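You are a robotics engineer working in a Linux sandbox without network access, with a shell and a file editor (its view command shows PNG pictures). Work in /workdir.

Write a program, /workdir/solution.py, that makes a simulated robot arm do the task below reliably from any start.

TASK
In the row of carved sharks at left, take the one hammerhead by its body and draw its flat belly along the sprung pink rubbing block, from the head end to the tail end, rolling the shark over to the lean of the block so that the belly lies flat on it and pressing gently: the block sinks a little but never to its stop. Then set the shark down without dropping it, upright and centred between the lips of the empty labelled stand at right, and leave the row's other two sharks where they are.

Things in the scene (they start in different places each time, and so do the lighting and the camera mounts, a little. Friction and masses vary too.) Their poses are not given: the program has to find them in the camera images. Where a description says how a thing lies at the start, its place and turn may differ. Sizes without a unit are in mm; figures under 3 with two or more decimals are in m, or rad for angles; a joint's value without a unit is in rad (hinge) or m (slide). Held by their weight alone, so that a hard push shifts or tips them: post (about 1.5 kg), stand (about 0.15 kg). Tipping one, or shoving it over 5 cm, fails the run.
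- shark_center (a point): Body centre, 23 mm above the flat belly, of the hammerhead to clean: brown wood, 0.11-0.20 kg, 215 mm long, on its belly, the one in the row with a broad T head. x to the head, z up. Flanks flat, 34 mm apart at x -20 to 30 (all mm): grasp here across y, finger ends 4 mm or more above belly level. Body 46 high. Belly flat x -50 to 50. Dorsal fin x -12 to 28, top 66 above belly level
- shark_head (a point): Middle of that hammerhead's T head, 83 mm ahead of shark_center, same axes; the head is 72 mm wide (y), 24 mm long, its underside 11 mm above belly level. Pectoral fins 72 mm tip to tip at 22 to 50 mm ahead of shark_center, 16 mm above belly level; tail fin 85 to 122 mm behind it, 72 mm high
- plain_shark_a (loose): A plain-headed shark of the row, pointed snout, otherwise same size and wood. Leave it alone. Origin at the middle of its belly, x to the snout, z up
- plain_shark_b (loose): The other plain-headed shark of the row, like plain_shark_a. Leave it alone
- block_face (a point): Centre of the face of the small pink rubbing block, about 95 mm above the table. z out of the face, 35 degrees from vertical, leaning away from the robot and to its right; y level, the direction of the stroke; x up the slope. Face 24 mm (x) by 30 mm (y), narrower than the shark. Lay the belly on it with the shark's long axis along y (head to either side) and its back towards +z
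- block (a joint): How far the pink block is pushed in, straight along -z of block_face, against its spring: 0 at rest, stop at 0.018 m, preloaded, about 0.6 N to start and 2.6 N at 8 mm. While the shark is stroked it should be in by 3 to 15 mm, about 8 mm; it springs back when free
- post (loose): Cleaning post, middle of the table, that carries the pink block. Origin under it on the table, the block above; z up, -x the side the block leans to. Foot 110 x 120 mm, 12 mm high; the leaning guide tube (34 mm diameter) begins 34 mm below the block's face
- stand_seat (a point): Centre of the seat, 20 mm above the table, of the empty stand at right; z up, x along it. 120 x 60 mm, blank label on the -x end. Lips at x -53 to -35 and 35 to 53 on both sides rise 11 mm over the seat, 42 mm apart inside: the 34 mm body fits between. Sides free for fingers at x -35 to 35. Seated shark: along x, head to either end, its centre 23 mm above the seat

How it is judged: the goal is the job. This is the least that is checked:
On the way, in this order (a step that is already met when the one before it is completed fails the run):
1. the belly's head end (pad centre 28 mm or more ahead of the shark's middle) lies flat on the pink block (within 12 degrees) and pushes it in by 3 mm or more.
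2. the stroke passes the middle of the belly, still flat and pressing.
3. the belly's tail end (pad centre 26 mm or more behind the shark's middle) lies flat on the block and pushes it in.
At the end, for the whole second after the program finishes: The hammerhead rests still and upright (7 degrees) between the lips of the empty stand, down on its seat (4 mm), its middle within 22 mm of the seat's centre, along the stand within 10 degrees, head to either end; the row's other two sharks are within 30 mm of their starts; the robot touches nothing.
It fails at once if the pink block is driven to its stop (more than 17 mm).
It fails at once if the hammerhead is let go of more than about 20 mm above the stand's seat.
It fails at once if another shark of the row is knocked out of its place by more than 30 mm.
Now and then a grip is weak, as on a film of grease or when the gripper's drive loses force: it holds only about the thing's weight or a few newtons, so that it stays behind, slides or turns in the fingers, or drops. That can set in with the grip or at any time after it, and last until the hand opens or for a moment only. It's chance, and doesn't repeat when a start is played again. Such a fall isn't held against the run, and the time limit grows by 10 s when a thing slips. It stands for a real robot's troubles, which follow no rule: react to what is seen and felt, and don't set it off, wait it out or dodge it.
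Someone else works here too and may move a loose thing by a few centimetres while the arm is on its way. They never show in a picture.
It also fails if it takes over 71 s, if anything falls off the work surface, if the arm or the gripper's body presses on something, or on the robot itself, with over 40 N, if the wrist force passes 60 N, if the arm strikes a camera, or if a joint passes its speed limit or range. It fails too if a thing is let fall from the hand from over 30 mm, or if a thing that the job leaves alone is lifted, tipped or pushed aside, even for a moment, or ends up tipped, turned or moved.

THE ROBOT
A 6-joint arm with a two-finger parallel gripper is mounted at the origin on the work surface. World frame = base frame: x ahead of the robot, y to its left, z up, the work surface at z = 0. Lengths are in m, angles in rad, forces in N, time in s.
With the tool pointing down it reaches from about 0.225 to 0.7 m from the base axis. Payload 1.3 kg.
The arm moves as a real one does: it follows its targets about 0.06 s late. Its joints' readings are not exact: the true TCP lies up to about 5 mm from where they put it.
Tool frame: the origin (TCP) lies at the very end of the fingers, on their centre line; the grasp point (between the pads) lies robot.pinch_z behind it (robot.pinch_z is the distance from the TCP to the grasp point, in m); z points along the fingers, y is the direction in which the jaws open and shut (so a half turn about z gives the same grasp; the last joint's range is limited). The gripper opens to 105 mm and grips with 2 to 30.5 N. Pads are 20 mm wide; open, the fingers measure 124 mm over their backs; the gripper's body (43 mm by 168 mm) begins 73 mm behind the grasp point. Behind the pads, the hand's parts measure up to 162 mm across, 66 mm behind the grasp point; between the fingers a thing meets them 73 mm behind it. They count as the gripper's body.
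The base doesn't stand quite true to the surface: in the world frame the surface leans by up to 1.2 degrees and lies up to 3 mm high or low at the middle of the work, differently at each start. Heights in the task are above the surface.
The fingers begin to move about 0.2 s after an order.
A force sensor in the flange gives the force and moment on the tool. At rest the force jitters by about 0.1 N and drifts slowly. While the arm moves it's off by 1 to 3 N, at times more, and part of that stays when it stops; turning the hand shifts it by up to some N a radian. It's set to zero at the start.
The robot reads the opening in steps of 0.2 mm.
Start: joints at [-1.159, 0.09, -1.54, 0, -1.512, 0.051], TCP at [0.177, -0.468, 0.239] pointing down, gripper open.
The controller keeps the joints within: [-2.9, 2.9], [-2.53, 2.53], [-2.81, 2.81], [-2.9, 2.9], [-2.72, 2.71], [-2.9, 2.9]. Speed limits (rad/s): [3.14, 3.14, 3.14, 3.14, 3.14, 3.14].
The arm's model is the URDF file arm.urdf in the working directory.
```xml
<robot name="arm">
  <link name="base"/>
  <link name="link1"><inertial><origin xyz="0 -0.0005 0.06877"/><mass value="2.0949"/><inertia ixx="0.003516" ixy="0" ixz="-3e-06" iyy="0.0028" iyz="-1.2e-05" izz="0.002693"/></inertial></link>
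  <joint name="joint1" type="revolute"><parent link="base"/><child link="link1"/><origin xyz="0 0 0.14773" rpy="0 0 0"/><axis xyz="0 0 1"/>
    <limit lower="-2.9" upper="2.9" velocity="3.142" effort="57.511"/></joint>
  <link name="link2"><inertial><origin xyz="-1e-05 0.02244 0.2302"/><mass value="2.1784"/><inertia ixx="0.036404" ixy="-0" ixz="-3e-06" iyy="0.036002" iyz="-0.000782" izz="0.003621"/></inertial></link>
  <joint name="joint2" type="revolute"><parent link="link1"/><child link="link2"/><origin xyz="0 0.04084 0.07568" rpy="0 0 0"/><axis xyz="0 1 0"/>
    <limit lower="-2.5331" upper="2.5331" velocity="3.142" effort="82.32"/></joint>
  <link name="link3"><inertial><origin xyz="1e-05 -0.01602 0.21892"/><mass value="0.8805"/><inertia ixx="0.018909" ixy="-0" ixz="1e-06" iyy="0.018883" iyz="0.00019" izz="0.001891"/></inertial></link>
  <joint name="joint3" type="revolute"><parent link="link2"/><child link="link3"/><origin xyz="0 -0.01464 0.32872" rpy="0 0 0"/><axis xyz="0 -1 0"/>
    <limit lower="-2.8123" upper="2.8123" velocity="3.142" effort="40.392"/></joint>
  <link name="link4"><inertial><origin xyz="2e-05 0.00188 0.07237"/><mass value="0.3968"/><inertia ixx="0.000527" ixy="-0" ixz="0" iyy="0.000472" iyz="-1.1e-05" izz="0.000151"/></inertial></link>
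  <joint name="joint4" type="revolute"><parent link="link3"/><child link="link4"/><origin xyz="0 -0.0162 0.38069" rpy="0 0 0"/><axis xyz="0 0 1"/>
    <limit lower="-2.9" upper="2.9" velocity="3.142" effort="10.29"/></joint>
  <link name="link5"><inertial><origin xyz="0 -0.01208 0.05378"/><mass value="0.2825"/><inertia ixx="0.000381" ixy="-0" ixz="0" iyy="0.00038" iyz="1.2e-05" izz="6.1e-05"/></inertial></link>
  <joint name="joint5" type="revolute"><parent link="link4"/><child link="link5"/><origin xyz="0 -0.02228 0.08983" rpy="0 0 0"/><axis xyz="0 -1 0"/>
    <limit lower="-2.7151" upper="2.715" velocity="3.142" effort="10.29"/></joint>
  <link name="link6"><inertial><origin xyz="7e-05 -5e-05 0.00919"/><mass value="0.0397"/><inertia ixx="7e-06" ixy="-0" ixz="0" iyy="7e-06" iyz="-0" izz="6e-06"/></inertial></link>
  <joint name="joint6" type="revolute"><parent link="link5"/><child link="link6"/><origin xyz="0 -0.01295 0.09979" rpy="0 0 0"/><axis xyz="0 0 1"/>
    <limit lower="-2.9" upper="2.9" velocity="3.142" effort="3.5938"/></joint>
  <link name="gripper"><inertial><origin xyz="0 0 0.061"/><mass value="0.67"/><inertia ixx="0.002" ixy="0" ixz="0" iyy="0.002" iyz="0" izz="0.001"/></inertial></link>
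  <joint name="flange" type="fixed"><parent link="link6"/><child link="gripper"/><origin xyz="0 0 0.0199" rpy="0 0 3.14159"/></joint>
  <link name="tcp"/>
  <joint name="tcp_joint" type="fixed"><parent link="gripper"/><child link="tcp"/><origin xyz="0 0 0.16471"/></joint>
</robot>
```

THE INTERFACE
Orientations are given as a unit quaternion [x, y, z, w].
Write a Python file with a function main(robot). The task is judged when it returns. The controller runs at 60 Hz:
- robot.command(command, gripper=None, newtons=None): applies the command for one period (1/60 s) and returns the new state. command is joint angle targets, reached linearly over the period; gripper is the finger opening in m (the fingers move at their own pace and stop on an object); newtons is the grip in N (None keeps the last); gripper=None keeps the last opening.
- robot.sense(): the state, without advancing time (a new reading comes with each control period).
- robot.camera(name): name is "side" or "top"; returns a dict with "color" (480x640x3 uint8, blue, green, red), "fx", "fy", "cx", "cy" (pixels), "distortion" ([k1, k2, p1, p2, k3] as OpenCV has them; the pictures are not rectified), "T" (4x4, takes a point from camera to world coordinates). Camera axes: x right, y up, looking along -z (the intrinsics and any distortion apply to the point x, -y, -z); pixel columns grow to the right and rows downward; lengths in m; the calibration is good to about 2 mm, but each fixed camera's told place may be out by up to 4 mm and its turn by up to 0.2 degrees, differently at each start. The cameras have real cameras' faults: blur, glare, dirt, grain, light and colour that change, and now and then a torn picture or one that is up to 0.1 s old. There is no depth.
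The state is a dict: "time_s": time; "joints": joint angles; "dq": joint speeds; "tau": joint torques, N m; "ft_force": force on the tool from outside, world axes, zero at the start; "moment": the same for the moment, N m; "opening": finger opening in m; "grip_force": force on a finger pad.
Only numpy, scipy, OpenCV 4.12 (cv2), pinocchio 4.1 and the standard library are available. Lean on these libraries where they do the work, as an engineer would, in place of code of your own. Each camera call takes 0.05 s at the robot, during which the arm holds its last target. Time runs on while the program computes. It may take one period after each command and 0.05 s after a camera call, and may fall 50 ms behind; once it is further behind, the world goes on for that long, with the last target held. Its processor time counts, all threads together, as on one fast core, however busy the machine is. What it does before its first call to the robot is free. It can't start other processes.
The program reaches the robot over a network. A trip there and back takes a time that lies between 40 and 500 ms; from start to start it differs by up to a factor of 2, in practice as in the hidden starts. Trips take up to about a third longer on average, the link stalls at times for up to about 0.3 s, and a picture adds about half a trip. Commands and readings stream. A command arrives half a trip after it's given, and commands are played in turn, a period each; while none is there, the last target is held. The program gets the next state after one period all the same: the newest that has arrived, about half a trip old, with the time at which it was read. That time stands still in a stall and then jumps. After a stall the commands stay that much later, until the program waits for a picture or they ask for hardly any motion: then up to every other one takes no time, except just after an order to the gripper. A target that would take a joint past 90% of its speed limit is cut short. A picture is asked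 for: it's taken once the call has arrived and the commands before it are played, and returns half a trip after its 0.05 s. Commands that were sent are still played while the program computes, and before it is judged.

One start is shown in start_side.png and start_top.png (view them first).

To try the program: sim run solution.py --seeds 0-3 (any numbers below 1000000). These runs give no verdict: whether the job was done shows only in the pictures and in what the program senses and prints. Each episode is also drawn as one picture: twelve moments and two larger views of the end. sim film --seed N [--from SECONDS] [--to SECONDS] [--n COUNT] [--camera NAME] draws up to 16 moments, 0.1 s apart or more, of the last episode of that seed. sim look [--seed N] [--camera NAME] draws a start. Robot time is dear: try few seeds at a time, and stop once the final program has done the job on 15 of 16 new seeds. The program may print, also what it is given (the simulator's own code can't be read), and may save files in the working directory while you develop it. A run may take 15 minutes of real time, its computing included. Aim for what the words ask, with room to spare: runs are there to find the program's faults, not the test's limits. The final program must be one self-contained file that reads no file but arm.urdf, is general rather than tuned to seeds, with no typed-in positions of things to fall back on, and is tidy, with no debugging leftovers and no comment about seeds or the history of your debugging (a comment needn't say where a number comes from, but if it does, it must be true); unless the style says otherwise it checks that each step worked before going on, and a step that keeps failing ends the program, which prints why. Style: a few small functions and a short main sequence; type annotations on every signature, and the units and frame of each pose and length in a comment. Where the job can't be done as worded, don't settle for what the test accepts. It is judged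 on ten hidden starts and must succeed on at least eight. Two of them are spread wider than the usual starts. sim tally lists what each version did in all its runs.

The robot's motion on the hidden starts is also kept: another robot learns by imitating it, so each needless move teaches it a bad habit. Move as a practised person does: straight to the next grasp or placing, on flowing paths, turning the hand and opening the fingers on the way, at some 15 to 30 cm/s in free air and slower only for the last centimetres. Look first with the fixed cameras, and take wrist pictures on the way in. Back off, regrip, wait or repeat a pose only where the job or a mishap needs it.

View /workdir/start_side.png

View /workdir/start_top.png

```bash
cd /workdir; ls -la; cat arm.urdf | head -50; sim --help; nproc; python3 -V
```

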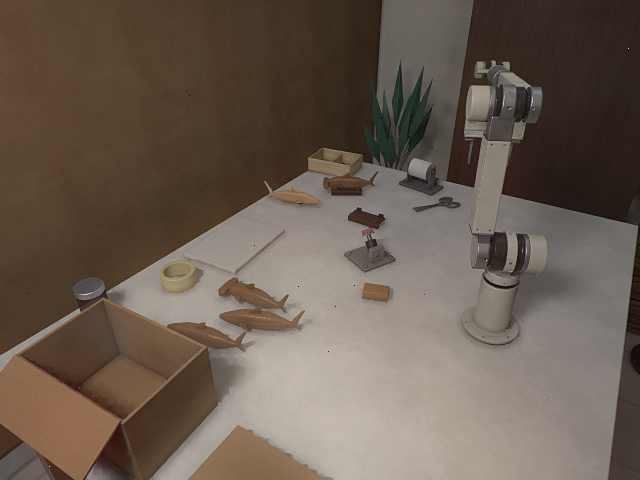

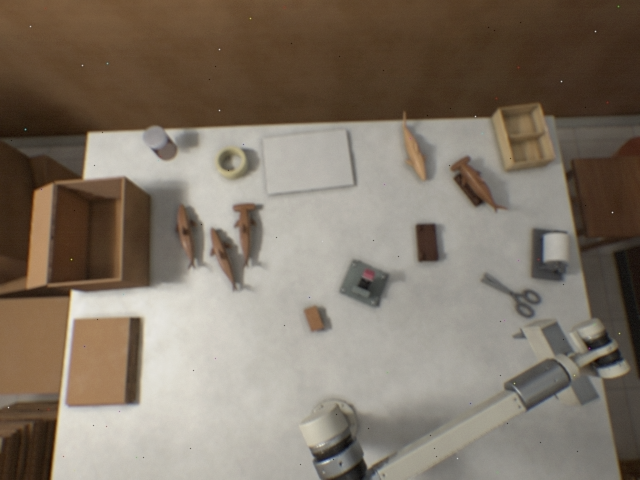

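```text
total 736
drwxr-xr-x  3 agent agent   4096 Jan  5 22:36 .
drwxr-xr-x 23 root  root    4096 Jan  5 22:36 ..
-rw-r--r--  1 agent agent   3019 Jan  1  1970 arm.urdf
drwxr-xr-x  2 agent agent   4096 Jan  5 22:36 pics
-rw-r--r--  1 agent agent 374176 Jan  1  1970 start_side.png
-rw-r--r--  1 agent agent 358060 Jan  1  1970 start_top.png
<robot name="arm">
  <link name="base"/>
  <link name="link1"><inertial><origin xyz="0 -0.0005 0.06877"/><mass value="2.0949"/><inertia ixx="0.003516" ixy="0" ixz="-3e-06" iyy="0.0028" iyz="-1.2e-05" izz="0.002693"/></inertial></link>
  <joint name="joint1" type="revolute"><parent link="base"/><child link="link1"/><origin xyz="0 0 0.14773" rpy="0 0 0"/><axis xyz="0 0 1"/>
    <limit lower="-2.9" upper="2.9" velocity="3.142" effort="57.511"/></joint>
  <link name="link2"><inertial><origin xyz="-1e-05 0.02244 0.2302"/><mass value="2.1784"/><inertia ixx="0.036404" ixy="-0" ixz="-3e-06" iyy="0.036002" iyz="-0.000782" izz="0.003621"/></inertial></link>
  <joint name="joint2" type="revolute"><parent link="link1"/><child link="link2"/><origin xyz="0 0.04084 0.07568" rpy="0 0 0"/><axis xyz="0 1 0"/>
    <limit lower="-2.5331" upper="2.5331" velocity="3.142" effort="82.32"/></joint>
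  <link name="link3"><inertial><origin xyz="1e-05 -0.01602 0.21892"/><mass value="0.8805"/><inertia ixx="0.018909" ixy="-0" ixz="1e-06" iyy="0.018883" iyz="0.00019" izz="0.001891"/></inertial></link>
  <joint name="joint3" type="revolute"><parent link="link2"/><child link="link3"/><origin xyz="0 -0.01464 0.32872" rpy="0 0 0"/><axis xyz="0 -1 0"/>
    <limit lower="-2.8123" upper="2.8123" velocity="3.142" effort="40.392"/></joint>
  <link name="link4"><inertial><origin xyz="2e-05 0.00188 0.07237"/><mass value="0.3968"/><inertia ixx="0.000527" ixy="-0" ixz="0" iyy="0.000472" iyz="-1.1e-05" izz="0.000151"/></inertial></link>
  <joint name="joint4" type="revolute"><parent link="link3"/><child link="link4"/><origin xyz="0 -0.0162 0.38069" rpy="0 0 0"/><axis xyz="0 0 1"/>
    <limit lower="-2.9" upper="2.9" velocity="3.142" effort="10.29"/></joint>
  <link name="link5"><inertial><origin xyz="0 -0.01208 0.05378"/><mass value="0.2825"/><inertia ixx="0.000381" ixy="-0" ixz="0" iyy="0.00038" iyz="1.2e-05" izz="6.1e-05"/></inertial></link>
  <joint name="joint5" type="revolute"><parent link="link4"/><child link="link5"/><origin xyz="0 -0.02228 0.08983" rpy="0 0 0"/><axis xyz="0 -1 0"/>
    <limit lower="-2.7151" upper="2.715" velocity="3.142" effort="10.29"/></joint>
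  <link name="link6"><inertial><origin xyz="7e-05 -5e-05 0.00919"/><mass value="0.0397"/><inertia ixx="7e-06" ixy="-0" ixz="0" iyy="7e-06" iyz="-0" izz="6e-06"/></inertial></link>
  <joint name="joint6" type="revolute"><parent link="link5"/><child link="link6"/><origin xyz="0 -0.01295 0.09979" rpy="0 0 0"/><axis xyz="0 0 1"/>
    <limit lower="-2.9" upper="2.9" velocity="3.142" effort="3.5938"/></joint>
  <link name="gripper"><inertial><origin xyz="0 0 0.061"/><mass value="0.67"/><inertia ixx="0.002" ixy="0" ixz="0" iyy="0.002" iyz="0" izz="0.001"/></inertial></link>
  <joint name="flange" type="fixed"><parent link="link6"/><child link="gripper"/><origin xyz="0 0 0.0199" rpy="0 0 3.14159"/></joint>
  <link name="tcp"/>
  <joint name="tcp_joint" type="fixed"><parent link="gripper"/><child link="tcp"/><origin xyz="0 0 0.16471"/></joint>
</robot>usage: sim [-h] {run,look,film,tally} ...

positional arguments:
  {run,look,film,tally}

options:
  -h, --help            show this help message and exit
4
Python 3.13.15
```

```bash
cd /workdir; for c in run look film tally; do sim $c --help; done; ls pics; python3 -c "
import cv2
for n,(x0,y0,x1,y1) in dict(top=(150,140,520,350),side=(150,160,450,370)).items():
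    im=cv2.imread(f'start_{n}.png');cv2.imwrite(f'/tmp/{n}.png',cv2.resize(im[y0:y1,x0:x1],None,fx=4,fy=4,interpolation=cv2.INTER_CUBIC))
"; pip list 2>/dev/null
```

View /tmp/top.png

View /tmp/side.png

```text
usage: sim run [-h] [--seeds SEEDS] [--film] program

positional arguments:
  program

options:
  -h, --help     show this help message and exit
  --seeds SEEDS
  --film
usage: sim look [-h] [--seed SEED] [--camera CAMERA]

options:
  -h, --help       show this help message and exit
  --seed SEED
  --camera CAMERA
usage: sim film [-h] [--seed SEED] [--from START] [--to STOP] [--n N]
                [--camera CAMERA]

options:
  -h, --help       show this help message and exit
  --seed SEED
  --from START
  --to STOP
  --n N
  --camera CAMERA
usage: sim tally [-h] [program]

positional arguments:
  program

options:
  -h, --help  show this help message and exit
```

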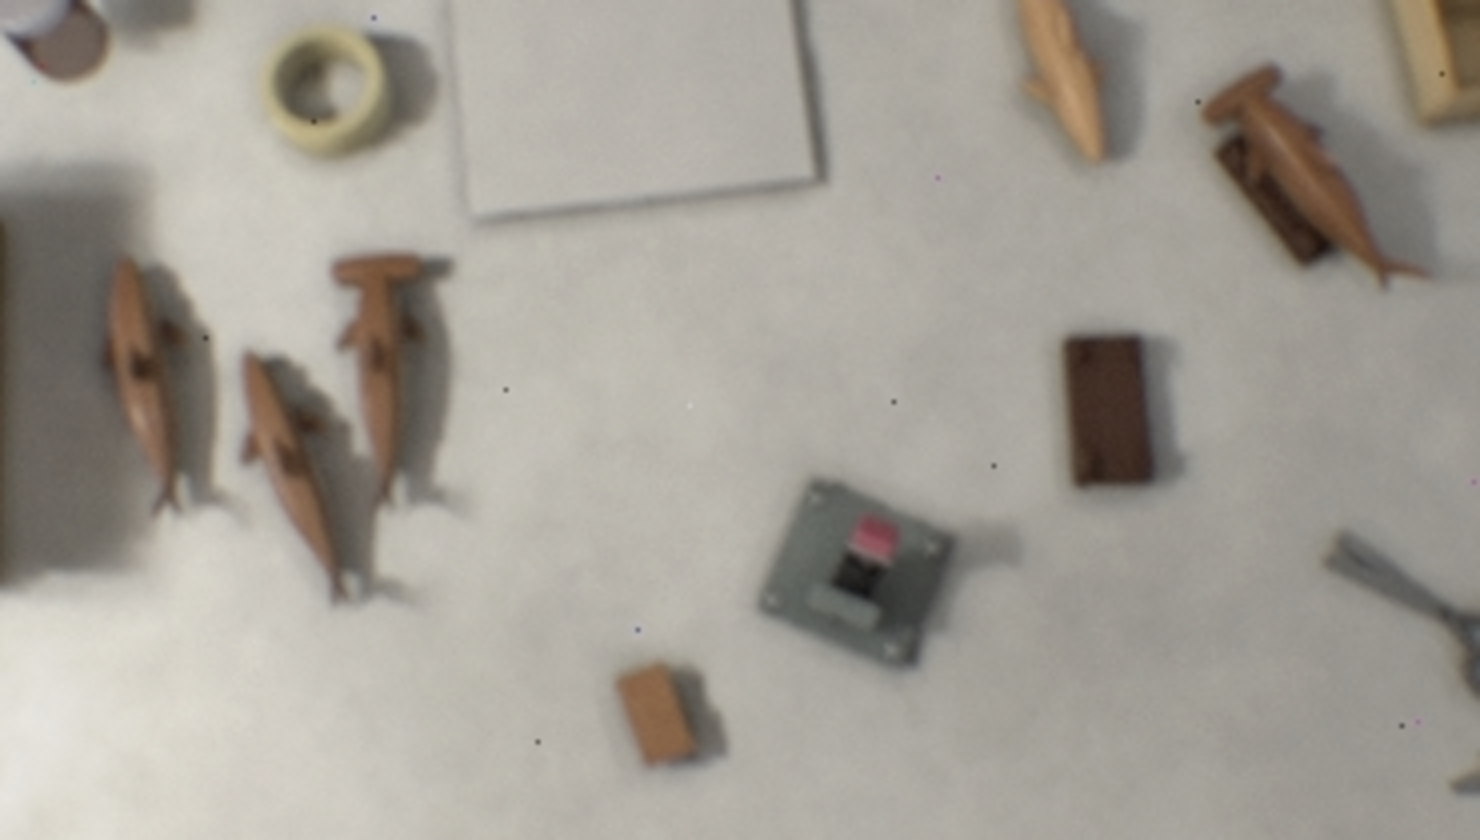

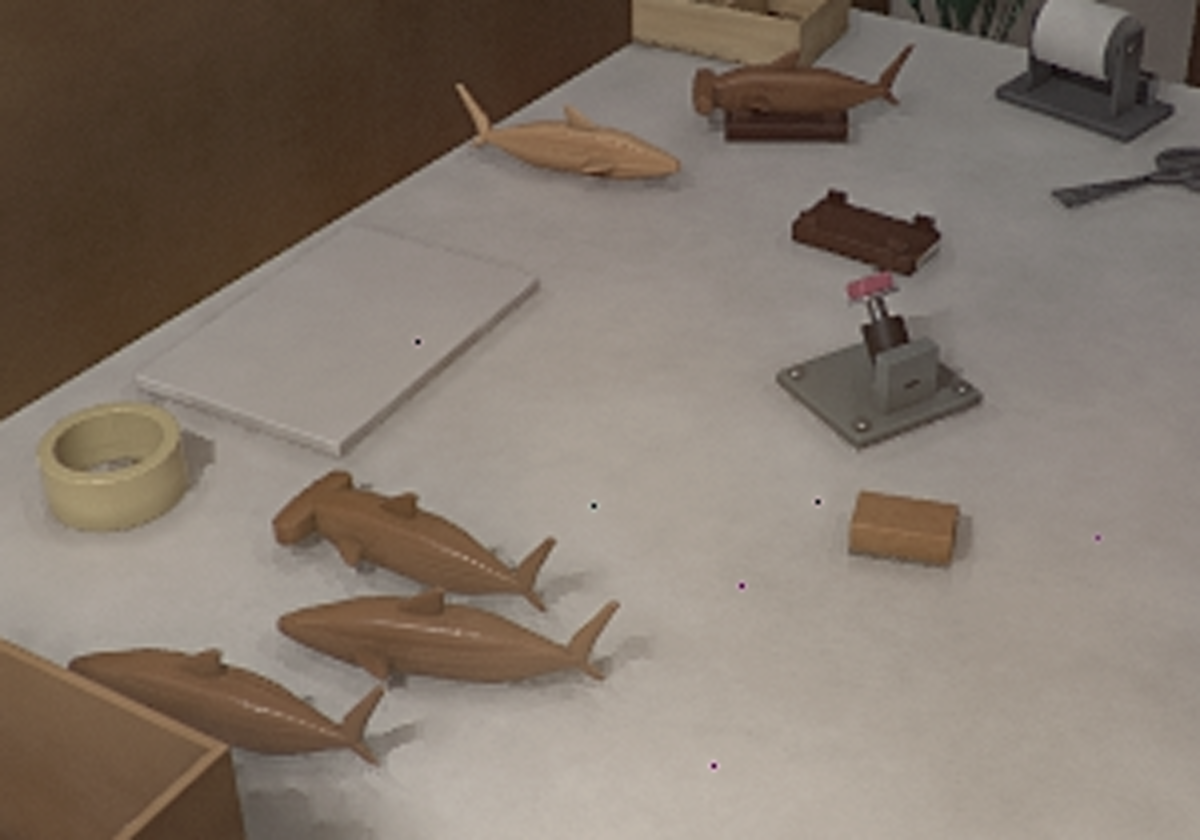

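```bash
cd /workdir; mkdir -p dev/data; cat > dev/grab.py <<'E'
import pickle, time, os, glob
import numpy as np
def main(robot):
    s=robot.sense(); print(s, robot.pinch_z, [a for a in dir(robot) if not a.startswith('_')])
    out=[]
    for n in ['top','side','top','side']:
        c=robot.camera(n); out.append((n,c)); print(n, robot.sense()['time_s'])
    k=len(glob.glob('/workdir/dev/data/s*.pkl'))
    pickle.dump(out,open(f'/workdir/dev/data/s{abs(out[0][1]["T"][0,3])*1e7:.0f}.pkl','wb'))
    print(f'id {abs(out[0][1]["T"][0,3])*1e7:.0f}')
    for n,c in out[:2]: print({k:np.round(v,4).tolist() for k,v in c.items() if k!='color'})
E
time sim run dev/grab.py --seeds 0-11; ls dev/data pics; sim look --seed 20
```

```text
seed 0: ran (2.17 s)
  peaks (forces smoothed over 0.04 s; joint_speed as a share of its limit): {'wrist_N': 0.02, 'joint_speed': 0.0}
  printed:
    {'time_s': 0.0, 'joints': array([-1.15951897e+00,  9.09242835e-02, -1.54184348e+00,  1.27961765e-04,
           -1.51150461e+00,  5.04406863e-02]), 'dq': array([ 0.00136379, -0.00113639, -0.00368434, -0.00118296, -0.00158746,
           -0.00027298]), 'tau': array([-3.90952992e-02, -1.16066336e+01,  8.27085087e+00, -3.52584662e-01,
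            1.30475793e-02,  4.44315847e-03]), 'ft_force': array([0., 0., 0.]), 'moment': array([-3.41022949e-05, -4.79830184e-04,  2.90254268e-04]), 'grip_force': 0.0, 'opening': 0.10512300000000001} 0.0115 ['IKError', 'camera', 'command', 'pinch_z', 'sense']
    top 0.15
    side 0.375
    top 0.5667
    side 0.8167
    id 2597230
    {'fx': 392.7, 'fy': 392.06, 'cx': 324.58, 'cy': 242.39, 'distortion': [-0.054, 0.0604, -0.0001, 0.0004, -0.0197], 'T': [[-0.0237, 0.9768, -0.2126, 0.2597], [-0.9996, -0.026, -0.0078, -0.0272], [-0.0132, 0.2124, 0.9771, 1.2012], [0.0, 0.0, 0.0, 1.0]]}
    {'fx': 460.7867, 'fy': 460.7867, 'cx': 319.5, 'cy': 239.5, 'distortion': [-0.0, 0.0, 0.0, 0.0, 0.0], 'T': [[-0.8405, 0.288, -0.4589, -0.1236], [-0.5417, -0.432, 0.7211, 0.9698], [0.0094, 0.8547, 0.5191, 0.7931], [0.0, 0.0, 0.0, 1.0]]}
seed 1: ran (2.2 s)
  peaks (forces smoothed over 0.04 s; joint_speed as a share of its limit): {'wrist_N': 0.02, 'joint_speed': 0.0}
  printed:
    {'time_s': 0.0, 'joints': array([-1.15950614e+00,  9.09514106e-02, -1.54188026e+00,  9.13872197e-05,
           -1.51149512e+00,  5.05139693e-02]), 'dq': array([-9.51516150e-04,  2.93667848e-04, -2.18231313e-03, -2.10422856e-05,
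            2.34191312e-03,  1.99136315e-03]), 'tau': array([ 1.55663415e-01, -1.16751741e+01,  8.26761204e+00, -3.24476328e-01,
            1.91501106e-02,  1.02881949e-02]), 'ft_force': array([0., 0., 0.]), 'moment': array([0.0055615 , 0.00370746, 0.00209564]), 'grip_force': 0.0, 'opening': 0.10512300000000001} 0.0115 ['IKError', 'camera', 'command', 'pinch_z', 'sense']
    top 0.1583
    side 0.4
    top 0.6333
    side 0.8417
    id 2636645
    {'fx': 392.7, 'fy': 392.06, 'cx': 324.58, 'cy': 242.39, 'distortion': [-0.054, 0.0604, -0.0001, 0.0004, -0.0197], 'T': [[-0.0401, 0.9783, -0.2034, 0.2637], [-0.9992, -0.0404, 0.0029, -0.003], [-0.0054, 0.2033, 0.9791, 1.2258], [0.0, 0.0, 0.0, 1.0]]}
    {'fx': 460.7867, 'fy': 460.7867, 'cx': 319.5, 'cy': 239.5, 'distortion': [-0.0, 0.0, 0.0, 0.0, 0.0], 'T': [[-0.8531, 0.27, -0.4466, -0.1115], [-0.5218, -0.4488, 0.7255, 0.9943], [-0.0046, 0.8519, 0.5237, 0.8035], [0.0, 0.0, 0.0, 1.0]]}
seed 2: ran (2.24 s)
  peaks (forces smoothed over 0.04 s; joint_speed as a share of its limit): {'wrist_N': 0.01, 'joint_speed': 0.0}
  printed:
    {'time_s': 0.0, 'joints': array([-1.15945100e+00,  9.09570545e-02, -1.53979400e+00,  1.28041637e-04,
           -1.51152816e+00,  5.05359508e-02]), 'dq': array([-0.00080019, -0.00136194,  0.00292884,  0.00123582,  0.00181829,
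           -0.00228384]), 'tau': array([-8.49674669e-02, -9.11264169e+00,  1.02026730e+01, -3.59105346e-01,
            1.81006763e-02, -7.99534680e-03]), 'ft_force': array([0., 0., 0.]), 'moment': array([-8.53754067e-05,  8.07965124e-04,  6.09281210e-04]), 'grip_force': 0.0, 'opening': 0.10512300000000001} 0.0115 ['IKError', 'camera', 'command', 'pinch_z', 'sense']
    top 0.2333
    side 0.45
    top 0.6583
    side 0.8833
    id 2485880
    {'fx': 392.7, 'fy': 392.06, 'cx': 324.58, 'cy': 242.39, 'distortion': [-0.054, 0.0604, -0.0001, 0.0004, -0.0197], 'T': [[-0.1044, 0.9704, -0.2179, 0.2486], [-0.9945, -0.1042, 0.0121, -0.0039], [-0.0109, 0.2179, 0.9759, 1.2252], [0.0, 0.0, 0.0, 1.0]]}
    {'fx': 460.7867, 'fy': 460.7867, 'cx': 319.5, 'cy': 239.5, 'distortion': [-0.0, 0.0, 0.0, 0.0, 0.0], 'T': [[-0.844, 0.28, -0.4574, -0.1311], [-0.5363, -0.448, 0.7153, 0.9839], [-0.0047, 0.8491, 0.5283, 0.8274], [0.0, 0.0, 0.0, 1.0]]}
seed 3: ran (2.02 s)
  peaks (forces smoothed over 0.04 s; joint_speed as a share of its limit): {'wrist_N': 0.02, 'joint_speed': 0.0}
  printed:
    {'time_s': 0.0, 'joints': array([-1.15947049e+00,  9.09550552e-02, -1.54188921e+00,  1.29862477e-04,
           -1.51145462e+00,  5.04991540e-02]), 'dq': array([-0.00153909,  0.00151923,  0.0016218 ,  0.00168056, -0.00141984,
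           -0.0011747 ]), 'tau': array([-1.86377953e-01, -9.26391449e+00,  8.24519041e+00, -3.61852598e-01,
            1.74065834e-03, -1.54196822e-03]), 'ft_force': array([0., 0., 0.]), 'moment': array([-0.00437826,  0.00068576,  0.00333766]), 'grip_force': 0.0, 'opening': 0.10512300000000001} 0.0115 ['IKError', 'camera', 'command', 'pinch_z', 'sense']
    top 0.1333
    side 0.3333
    top 0.5
    side 0.675
    id 2429556
    {'fx': 392.7, 'fy': 392.06, 'cx': 324.58, 'cy': 242.39, 'distortion': [-0.054, 0.0604, -0.0001, 0.0004, -0.0197], 'T': [[0.0231, 0.9783, -0.2058, 0.243], [-0.9997, 0.0201, -0.0168, -0.0101], [-0.0123, 0.2061, 0.9784, 1.2185], [0.0, 0.0, 0.0, 1.0]]}
    {'fx': 460.7867, 'fy': 460.7867, 'cx': 319.5, 'cy': 239.5, 'distortion': [-0.0, 0.0, 0.0, 0.0, 0.0], 'T': [[-0.8467, 0.2519, -0.4686, -0.1597], [-0.5319, -0.4166, 0.7372, 0.996], [-0.0095, 0.8735, 0.4868, 0.7696], [0.0, 0.0, 0.0, 1.0]]}
seed 4: ran (2.33 s)
  peaks (forces smoothed over 0.04 s; joint_speed as a share of its limit): {'wrist_N': 0.02, 'joint_speed': 0.0}
  printed:
    {'time_s': 0.0, 'joints': array([-1.15949732e+00,  9.09541012e-02, -1.54186874e+00,  1.36666174e-04,
           -1.51148811e+00,  5.04972854e-02]), 'dq': array([-0.00038951,  0.00077523, -0.00084182, -0.00110447, -0.0003194 ,
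            0.00053928]), 'tau': array([ 1.21994237e-01, -1.17437277e+01,  8.25234518e+00, -3.26511667e-01,
           -7.61190914e-03, -6.09752190e-03]), 'ft_force': array([0., 0., 0.]), 'moment': array([ 0.00077667, -0.00145263,  0.0067976 ]), 'grip_force': 0.0, 'opening': 0.10512300000000001} 0.0115 ['IKError', 'camera', 'command', 'pinch_z', 'sense']
    top 0.2083
    side 0.4417
    top 0.6833
    side 0.95
    id 2599483
    {'fx': 392.7, 'fy': 392.06, 'cx': 324.58, 'cy': 242.39, 'distortion': [-0.054, 0.0604, -0.0001, 0.0004, -0.0197], 'T': [[0.0884, 0.9735, -0.211, 0.2599], [-0.9961, 0.0874, -0.0142, -0.0121], [0.0046, 0.2114, 0.9774, 1.2297], [0.0, 0.0, 0.0, 1.0]]}
    {'fx': 460.7867, 'fy': 460.7867, 'cx': 319.5, 'cy': 239.5, 'distortion': [-0.0, 0.0, 0.0, 0.0, 0.0], 'T': [[-0.8579, 0.2857, -0.4271, -0.0998], [-0.5135, -0.4486, 0.7314, 0.9687], [0.0174, 0.8468, 0.5316, 0.8154], [0.0, 0.0, 0.0, 1.0]]}
seed 5: ran (2.13 s)
  peaks (forces smoothed over 0.04 s; joint_speed as a share of its limit): {'wrist_N': 0.03, 'joint_speed': 0.0}
  printed:
    {'time_s': 0.0, 'joints': array([-1.15947695e+00,  9.09240814e-02, -1.54188259e+00,  8.16593228e-05,
           -1.51148823e+00,  5.04629129e-02]), 'dq': array([ 0.00091778,  0.00309275, -0.00071068, -0.00286864,  0.00030899,
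           -0.00019412]), 'tau': array([-6.92930705e-02, -9.09045771e+00,  8.26663110e+00, -3.46629417e-01,
            8.59384748e-03,  5.14509187e-03]), 'ft_force': array([0., 0., 0.]), 'moment': array([-0.00654195, -0.00230088, -0.00055812]), 'grip_force': 0.0, 'opening': 0.10512300000000001} 0.0115 ['IKError', 'camera', 'command', 'pinch_z', 'sense']
    top 0.1167
    side 0.475
    top 0.625
    side 0.7917
    id 2545666
    {'fx': 392.7, 'fy': 392.06, 'cx': 324.58, 'cy': 242.39, 'distortion': [-0.054, 0.0604, -0.0001, 0.0004, -0.0197], 'T': [[-0.1041, 0.9727, -0.2076, 0.2546], [-0.9944, -0.106, 0.002, -0.0133], [-0.0201, 0.2066, 0.9782, 1.2112], [0.0, 0.0, 0.0, 1.0]]}
    {'fx': 460.7867, 'fy': 460.7867, 'cx': 319.5, 'cy': 239.5, 'distortion': [-0.0, 0.0, 0.0, 0.0, 0.0], 'T': [[-0.8511, 0.2475, -0.4631, -0.141], [-0.5241, -0.4548, 0.7201, 0.9772], [-0.0324, 0.8555, 0.5168, 0.8138], [0.0, 0.0, 0.0, 1.0]]}
seed 6: ran (2.19 s)
  peaks (forces smoothed over 0.04 s; joint_speed as a share of its limit): {'wrist_N': 0.02, 'joint_speed': 0.0}
  printed:
    {'time_s': 0.0, 'joints': array([-1.15953291e+00,  9.09223568e-02, -1.54188096e+00,  1.03281983e-04,
           -1.51153567e+00,  5.05313148e-02]), 'dq': array([-0.0017417 ,  0.00271877,  0.00084033, -0.00158302, -0.00108512,
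            0.00060819]), 'tau': array([ 1.04454067e-01, -9.14118439e+00,  8.26764755e+00, -3.16975461e-01,
            2.42513351e-02,  4.90227027e-03]), 'ft_force': array([0., 0., 0.]), 'moment': array([ 0.00080915, -0.00437798,  0.00301878]), 'grip_force': 0.0, 'opening': 0.10512300000000001} 0.0115 ['IKError', 'camera', 'command', 'pinch_z', 'sense']
    top 0.1667
    side 0.4
    top 0.6167
    side 0.8417
    id 2992053
    {'fx': 392.7, 'fy': 392.06, 'cx': 324.58, 'cy': 242.39, 'distortion': [-0.054, 0.0604, -0.0001, 0.0004, -0.0197], 'T': [[0.0095, 0.9832, -0.1822, 0.2992], [-1.0, 0.0088, -0.0047, -0.0232], [-0.003, 0.1823, 0.9832, 1.2181], [0.0, 0.0, 0.0, 1.0]]}
    {'fx': 460.7867, 'fy': 460.7867, 'cx': 319.5, 'cy': 239.5, 'distortion': [-0.0, 0.0, 0.0, 0.0, 0.0], 'T': [[-0.8465, 0.296, -0.4426, -0.1115], [-0.5315, -0.4191, 0.7361, 0.9759], [0.0324, 0.8583, 0.5121, 0.8058], [0.0, 0.0, 0.0, 1.0]]}
seed 7: ran (2.03 s)
  peaks (forces smoothed over 0.04 s; joint_speed as a share of its limit): {'wrist_N': 0.02, 'joint_speed': 0.0}
  printed:
    {'time_s': 0.0, 'joints': array([-1.15950347e+00,  9.09512251e-02, -1.54188608e+00,  7.48618304e-05,
           -1.51149137e+00,  5.04715475e-02]), 'dq': array([-1.42279271e-03,  3.64537244e-05, -3.70722199e-05,  5.06201758e-05,
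            3.28990963e-03, -2.30433007e-03]), 'tau': array([-1.44028750e-01, -1.16178962e+01,  8.26114468e+00, -3.42010465e-01,
            6.55644983e-03, -1.53893447e-02]), 'ft_force': array([0., 0., 0.]), 'moment': array([ 0.00515912, -0.00179825, -0.00476343]), 'grip_force': 0.0, 'opening': 0.10512300000000001} 0.0115 ['IKError', 'camera', 'command', 'pinch_z', 'sense']
    top 0.125
    side 0.325
    top 0.5083
    side 0.7
    id 2317079
    {'fx': 392.7, 'fy': 392.06, 'cx': 324.58, 'cy': 242.39, 'distortion': [-0.054, 0.0604, -0.0001, 0.0004, -0.0197], 'T': [[0.1048, 0.9667, -0.2334, 0.2317], [-0.9945, 0.0999, -0.0329, -0.0317], [-0.0085, 0.2356, 0.9718, 1.2029], [0.0, 0.0, 0.0, 1.0]]}
    {'fx': 460.7867, 'fy': 460.7867, 'cx': 319.5, 'cy': 239.5, 'distortion': [-0.0, 0.0, 0.0, 0.0, 0.0], 'T': [[-0.8478, 0.2564, -0.4643, -0.1486], [-0.5288, -0.4756, 0.703, 0.9607], [-0.0406, 0.8415, 0.5388, 0.809], [0.0, 0.0, 0.0, 1.0]]}
seed 8: ran (2.27 s)
  peaks (forces smoothed over 0.04 s; joint_speed as a share of its limit): {'wrist_N': 0.02, 'joint_speed': 0.0}
  printed:
    {'time_s': 0.0, 'joints': array([-1.15949890e+00,  9.09361993e-02, -1.54192626e+00,  1.35730558e-04,
           -1.51146847e+00,  5.05397769e-02]), 'dq': array([-1.04488221e-03,  7.37922353e-04,  7.36192965e-04,  8.96495636e-05,
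           -2.88152205e-04,  8.92870862e-04]), 'tau': array([ 7.30108267e-02, -1.17572159e+01,  8.23600319e+00, -3.12670932e-01,
           -9.29521031e-03, -3.91148100e-03]), 'ft_force': array([0., 0., 0.]), 'moment': array([-0.00490437,  0.00171762,  0.00104147]), 'grip_force': 0.0, 'opening': 0.10512300000000001} 0.0115 ['IKError', 'camera', 'command', 'pinch_z', 'sense']
    top 0.1917
    side 0.425
    top 0.6583
    side 0.9083
    id 2821822
    {'fx': 392.7, 'fy': 392.06, 'cx': 324.58, 'cy': 242.39, 'distortion': [-0.054, 0.0604, -0.0001, 0.0004, -0.0197], 'T': [[0.0241, 0.9816, -0.1894, 0.2822], [-0.9992, 0.03, 0.0279, 0.0077], [0.033, 0.1885, 0.9815, 1.2179], [0.0, 0.0, 0.0, 1.0]]}
    {'fx': 460.7867, 'fy': 460.7867, 'cx': 319.5, 'cy': 239.5, 'distortion': [-0.0, 0.0, 0.0, 0.0, 0.0], 'T': [[-0.8506, 0.2821, -0.4436, -0.1041], [-0.5257, -0.442, 0.7269, 0.9834], [0.009, 0.8515, 0.5243, 0.8197], [0.0, 0.0, 0.0, 1.0]]}
seed 9: ran (2.19 s)
  peaks (forces smoothed over 0.04 s; joint_speed as a share of its limit): {'wrist_N': 0.02, 'joint_speed': 0.0}
  printed:
    {'time_s': 0.0, 'joints': array([-1.15947140e+00,  9.09150858e-02, -1.54183221e+00,  1.65730096e-04,
           -1.51153016e+00,  5.05178767e-02]), 'dq': array([-2.27775628e-03, -1.19692479e-03, -1.65645879e-04, -4.02193303e-04,
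           -9.60002971e-05, -1.85707808e-03]), 'tau': array([  0.14880443, -11.76817771,   8.25045275,  -0.33230289,
            -0.01211013,   0.01450036]), 'ft_force': array([0., 0., 0.]), 'moment': array([ 0.00106064, -0.00262829, -0.0024869 ]), 'grip_force': 0.0, 'opening': 0.10512300000000001} 0.0115 ['IKError', 'camera', 'command', 'pinch_z', 'sense']
    top 0.15
    side 0.3667
    top 0.5667
    side 0.8417
    id 2688264
    {'fx': 392.7, 'fy': 392.06, 'cx': 324.58, 'cy': 242.39, 'distortion': [-0.054, 0.0604, -0.0001, 0.0004, -0.0197], 'T': [[-0.0446, 0.9773, -0.2072, 0.2688], [-0.999, -0.0431, 0.0118, 0.0035], [0.0026, 0.2076, 0.9782, 1.2273], [0.0, 0.0, 0.0, 1.0]]}
    {'fx': 460.7867, 'fy': 460.7867, 'cx': 319.5, 'cy': 239.5, 'distortion': [-0.0, 0.0, 0.0, 0.0, 0.0], 'T': [[-0.839, 0.3111, -0.4464, -0.0996], [-0.5428, -0.4218, 0.7262, 1.0002], [0.0377, 0.8517, 0.5227, 0.8028], [0.0, 0.0, 0.0, 1.0]]}
seed 10: ran (2.18 s)
  peaks (forces smoothed over 0.04 s; joint_speed as a share of its limit): {'wrist_N': 0.01, 'joint_speed': 0.0}
  printed:
    {'time_s': 0.0, 'joints': array([-1.15950193e+00,  9.09797853e-02, -1.53980974e+00,  1.36153993e-04,
           -1.51148490e+00,  5.04763258e-02]), 'dq': array([ 0.00159327,  0.00116724,  0.00197573, -0.00119049,  0.00128726,
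            0.00058957]), 'tau': array([ 7.56536976e-02, -1.16285090e+01,  1.01938003e+01, -3.20547067e-01,
            3.53123378e-02,  4.23811138e-04]), 'ft_force': array([0., 0., 0.]), 'moment': array([-0.00460548,  0.00296522,  0.00252993]), 'grip_force': 0.0, 'opening': 0.10512300000000001} 0.0115 ['IKError', 'camera', 'command', 'pinch_z', 'sense']
    top 0.1667
    side 0.3833
    top 0.6
    side 0.825
    id 2967221
    {'fx': 392.7, 'fy': 392.06, 'cx': 324.58, 'cy': 242.39, 'distortion': [-0.054, 0.0604, -0.0001, 0.0004, -0.0197], 'T': [[0.0263, 0.9867, -0.1606, 0.2967], [-0.9996, 0.0267, -0.0002, -0.0194], [0.0041, 0.1605, 0.987, 1.2343], [0.0, 0.0, 0.0, 1.0]]}
    {'fx': 460.7867, 'fy': 460.7867, 'cx': 319.5, 'cy': 239.5, 'distortion': [-0.0, 0.0, 0.0, 0.0, 0.0], 'T': [[-0.844, 0.3102, -0.4376, -0.0976], [-0.5353, -0.4358, 0.7235, 0.9909], [0.0337, 0.8449, 0.5339, 0.8328], [0.0, 0.0, 0.0, 1.0]]}
seed 11: ran (1.99 s)
  peaks (forces smoothed over 0.04 s; joint_speed as a share of its limit): {'wrist_N': 0.01, 'joint_speed': 0.0}
  printed:
    {'time_s': 0.0, 'joints': array([-1.15945978e+00,  9.09543753e-02, -1.53984830e+00,  5.30784513e-05,
           -1.51147607e+00,  5.05369794e-02]), 'dq': array([ 0.00140363, -0.00077493, -0.00166541, -0.00214727, -0.00138395,
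           -0.00114865]), 'tau': array([-2.83693756e-02, -9.33149584e+00,  1.01476858e+01, -3.29003945e-01,
           -3.33670623e-03, -2.34212014e-02]), 'ft_force': array([0., 0., 0.]), 'moment': array([ 0.00301361, -0.00556988, -0.00497442]), 'grip_force': 0.0, 'opening': 0.10512300000000001} 0.0115 ['IKError', 'camera', 'command', 'pinch_z', 'sense']
    top 0.1333
    side 0.3
    top 0.4667
    side 0.6583
    id 2417439
    {'fx': 392.7, 'fy': 392.06, 'cx': 324.58, 'cy': 242.39, 'distortion': [-0.054, 0.0604, -0.0001, 0.0004, -0.0197], 'T': [[0.059, 0.9739, -0.2193, 0.2417], [-0.9982, 0.0588, -0.0071, -0.0034], [0.0059, 0.2193, 0.9756, 1.2264], [0.0, 0.0, 0.0, 1.0]]}
    {'fx': 460.7867, 'fy': 460.7867, 'cx': 319.5, 'cy': 239.5, 'distortion': [-0.0, 0.0, 0.0, 0.0, 0.0], 'T': [[-0.8514, 0.2766, -0.4457, -0.1242], [-0.5245, -0.4574, 0.7181, 0.982], [-0.0053, 0.8452, 0.5344, 0.8057], [0.0, 0.0, 0.0, 1.0]]}
12 run
dev/data:
s2317079.pkl
s2417439.pkl
s2429556.pkl
s2485880.pkl
s2545666.pkl
s2597230.pkl
s2599483.pkl
s2636645.pkl
s2688264.pkl
s2821822.pkl
s2967221.pkl
s2992053.pkl

pics:
picture: /workdir/pics/look_1.png

real	0m15.024s
user	0m0.026s
sys	0m0.004s
```

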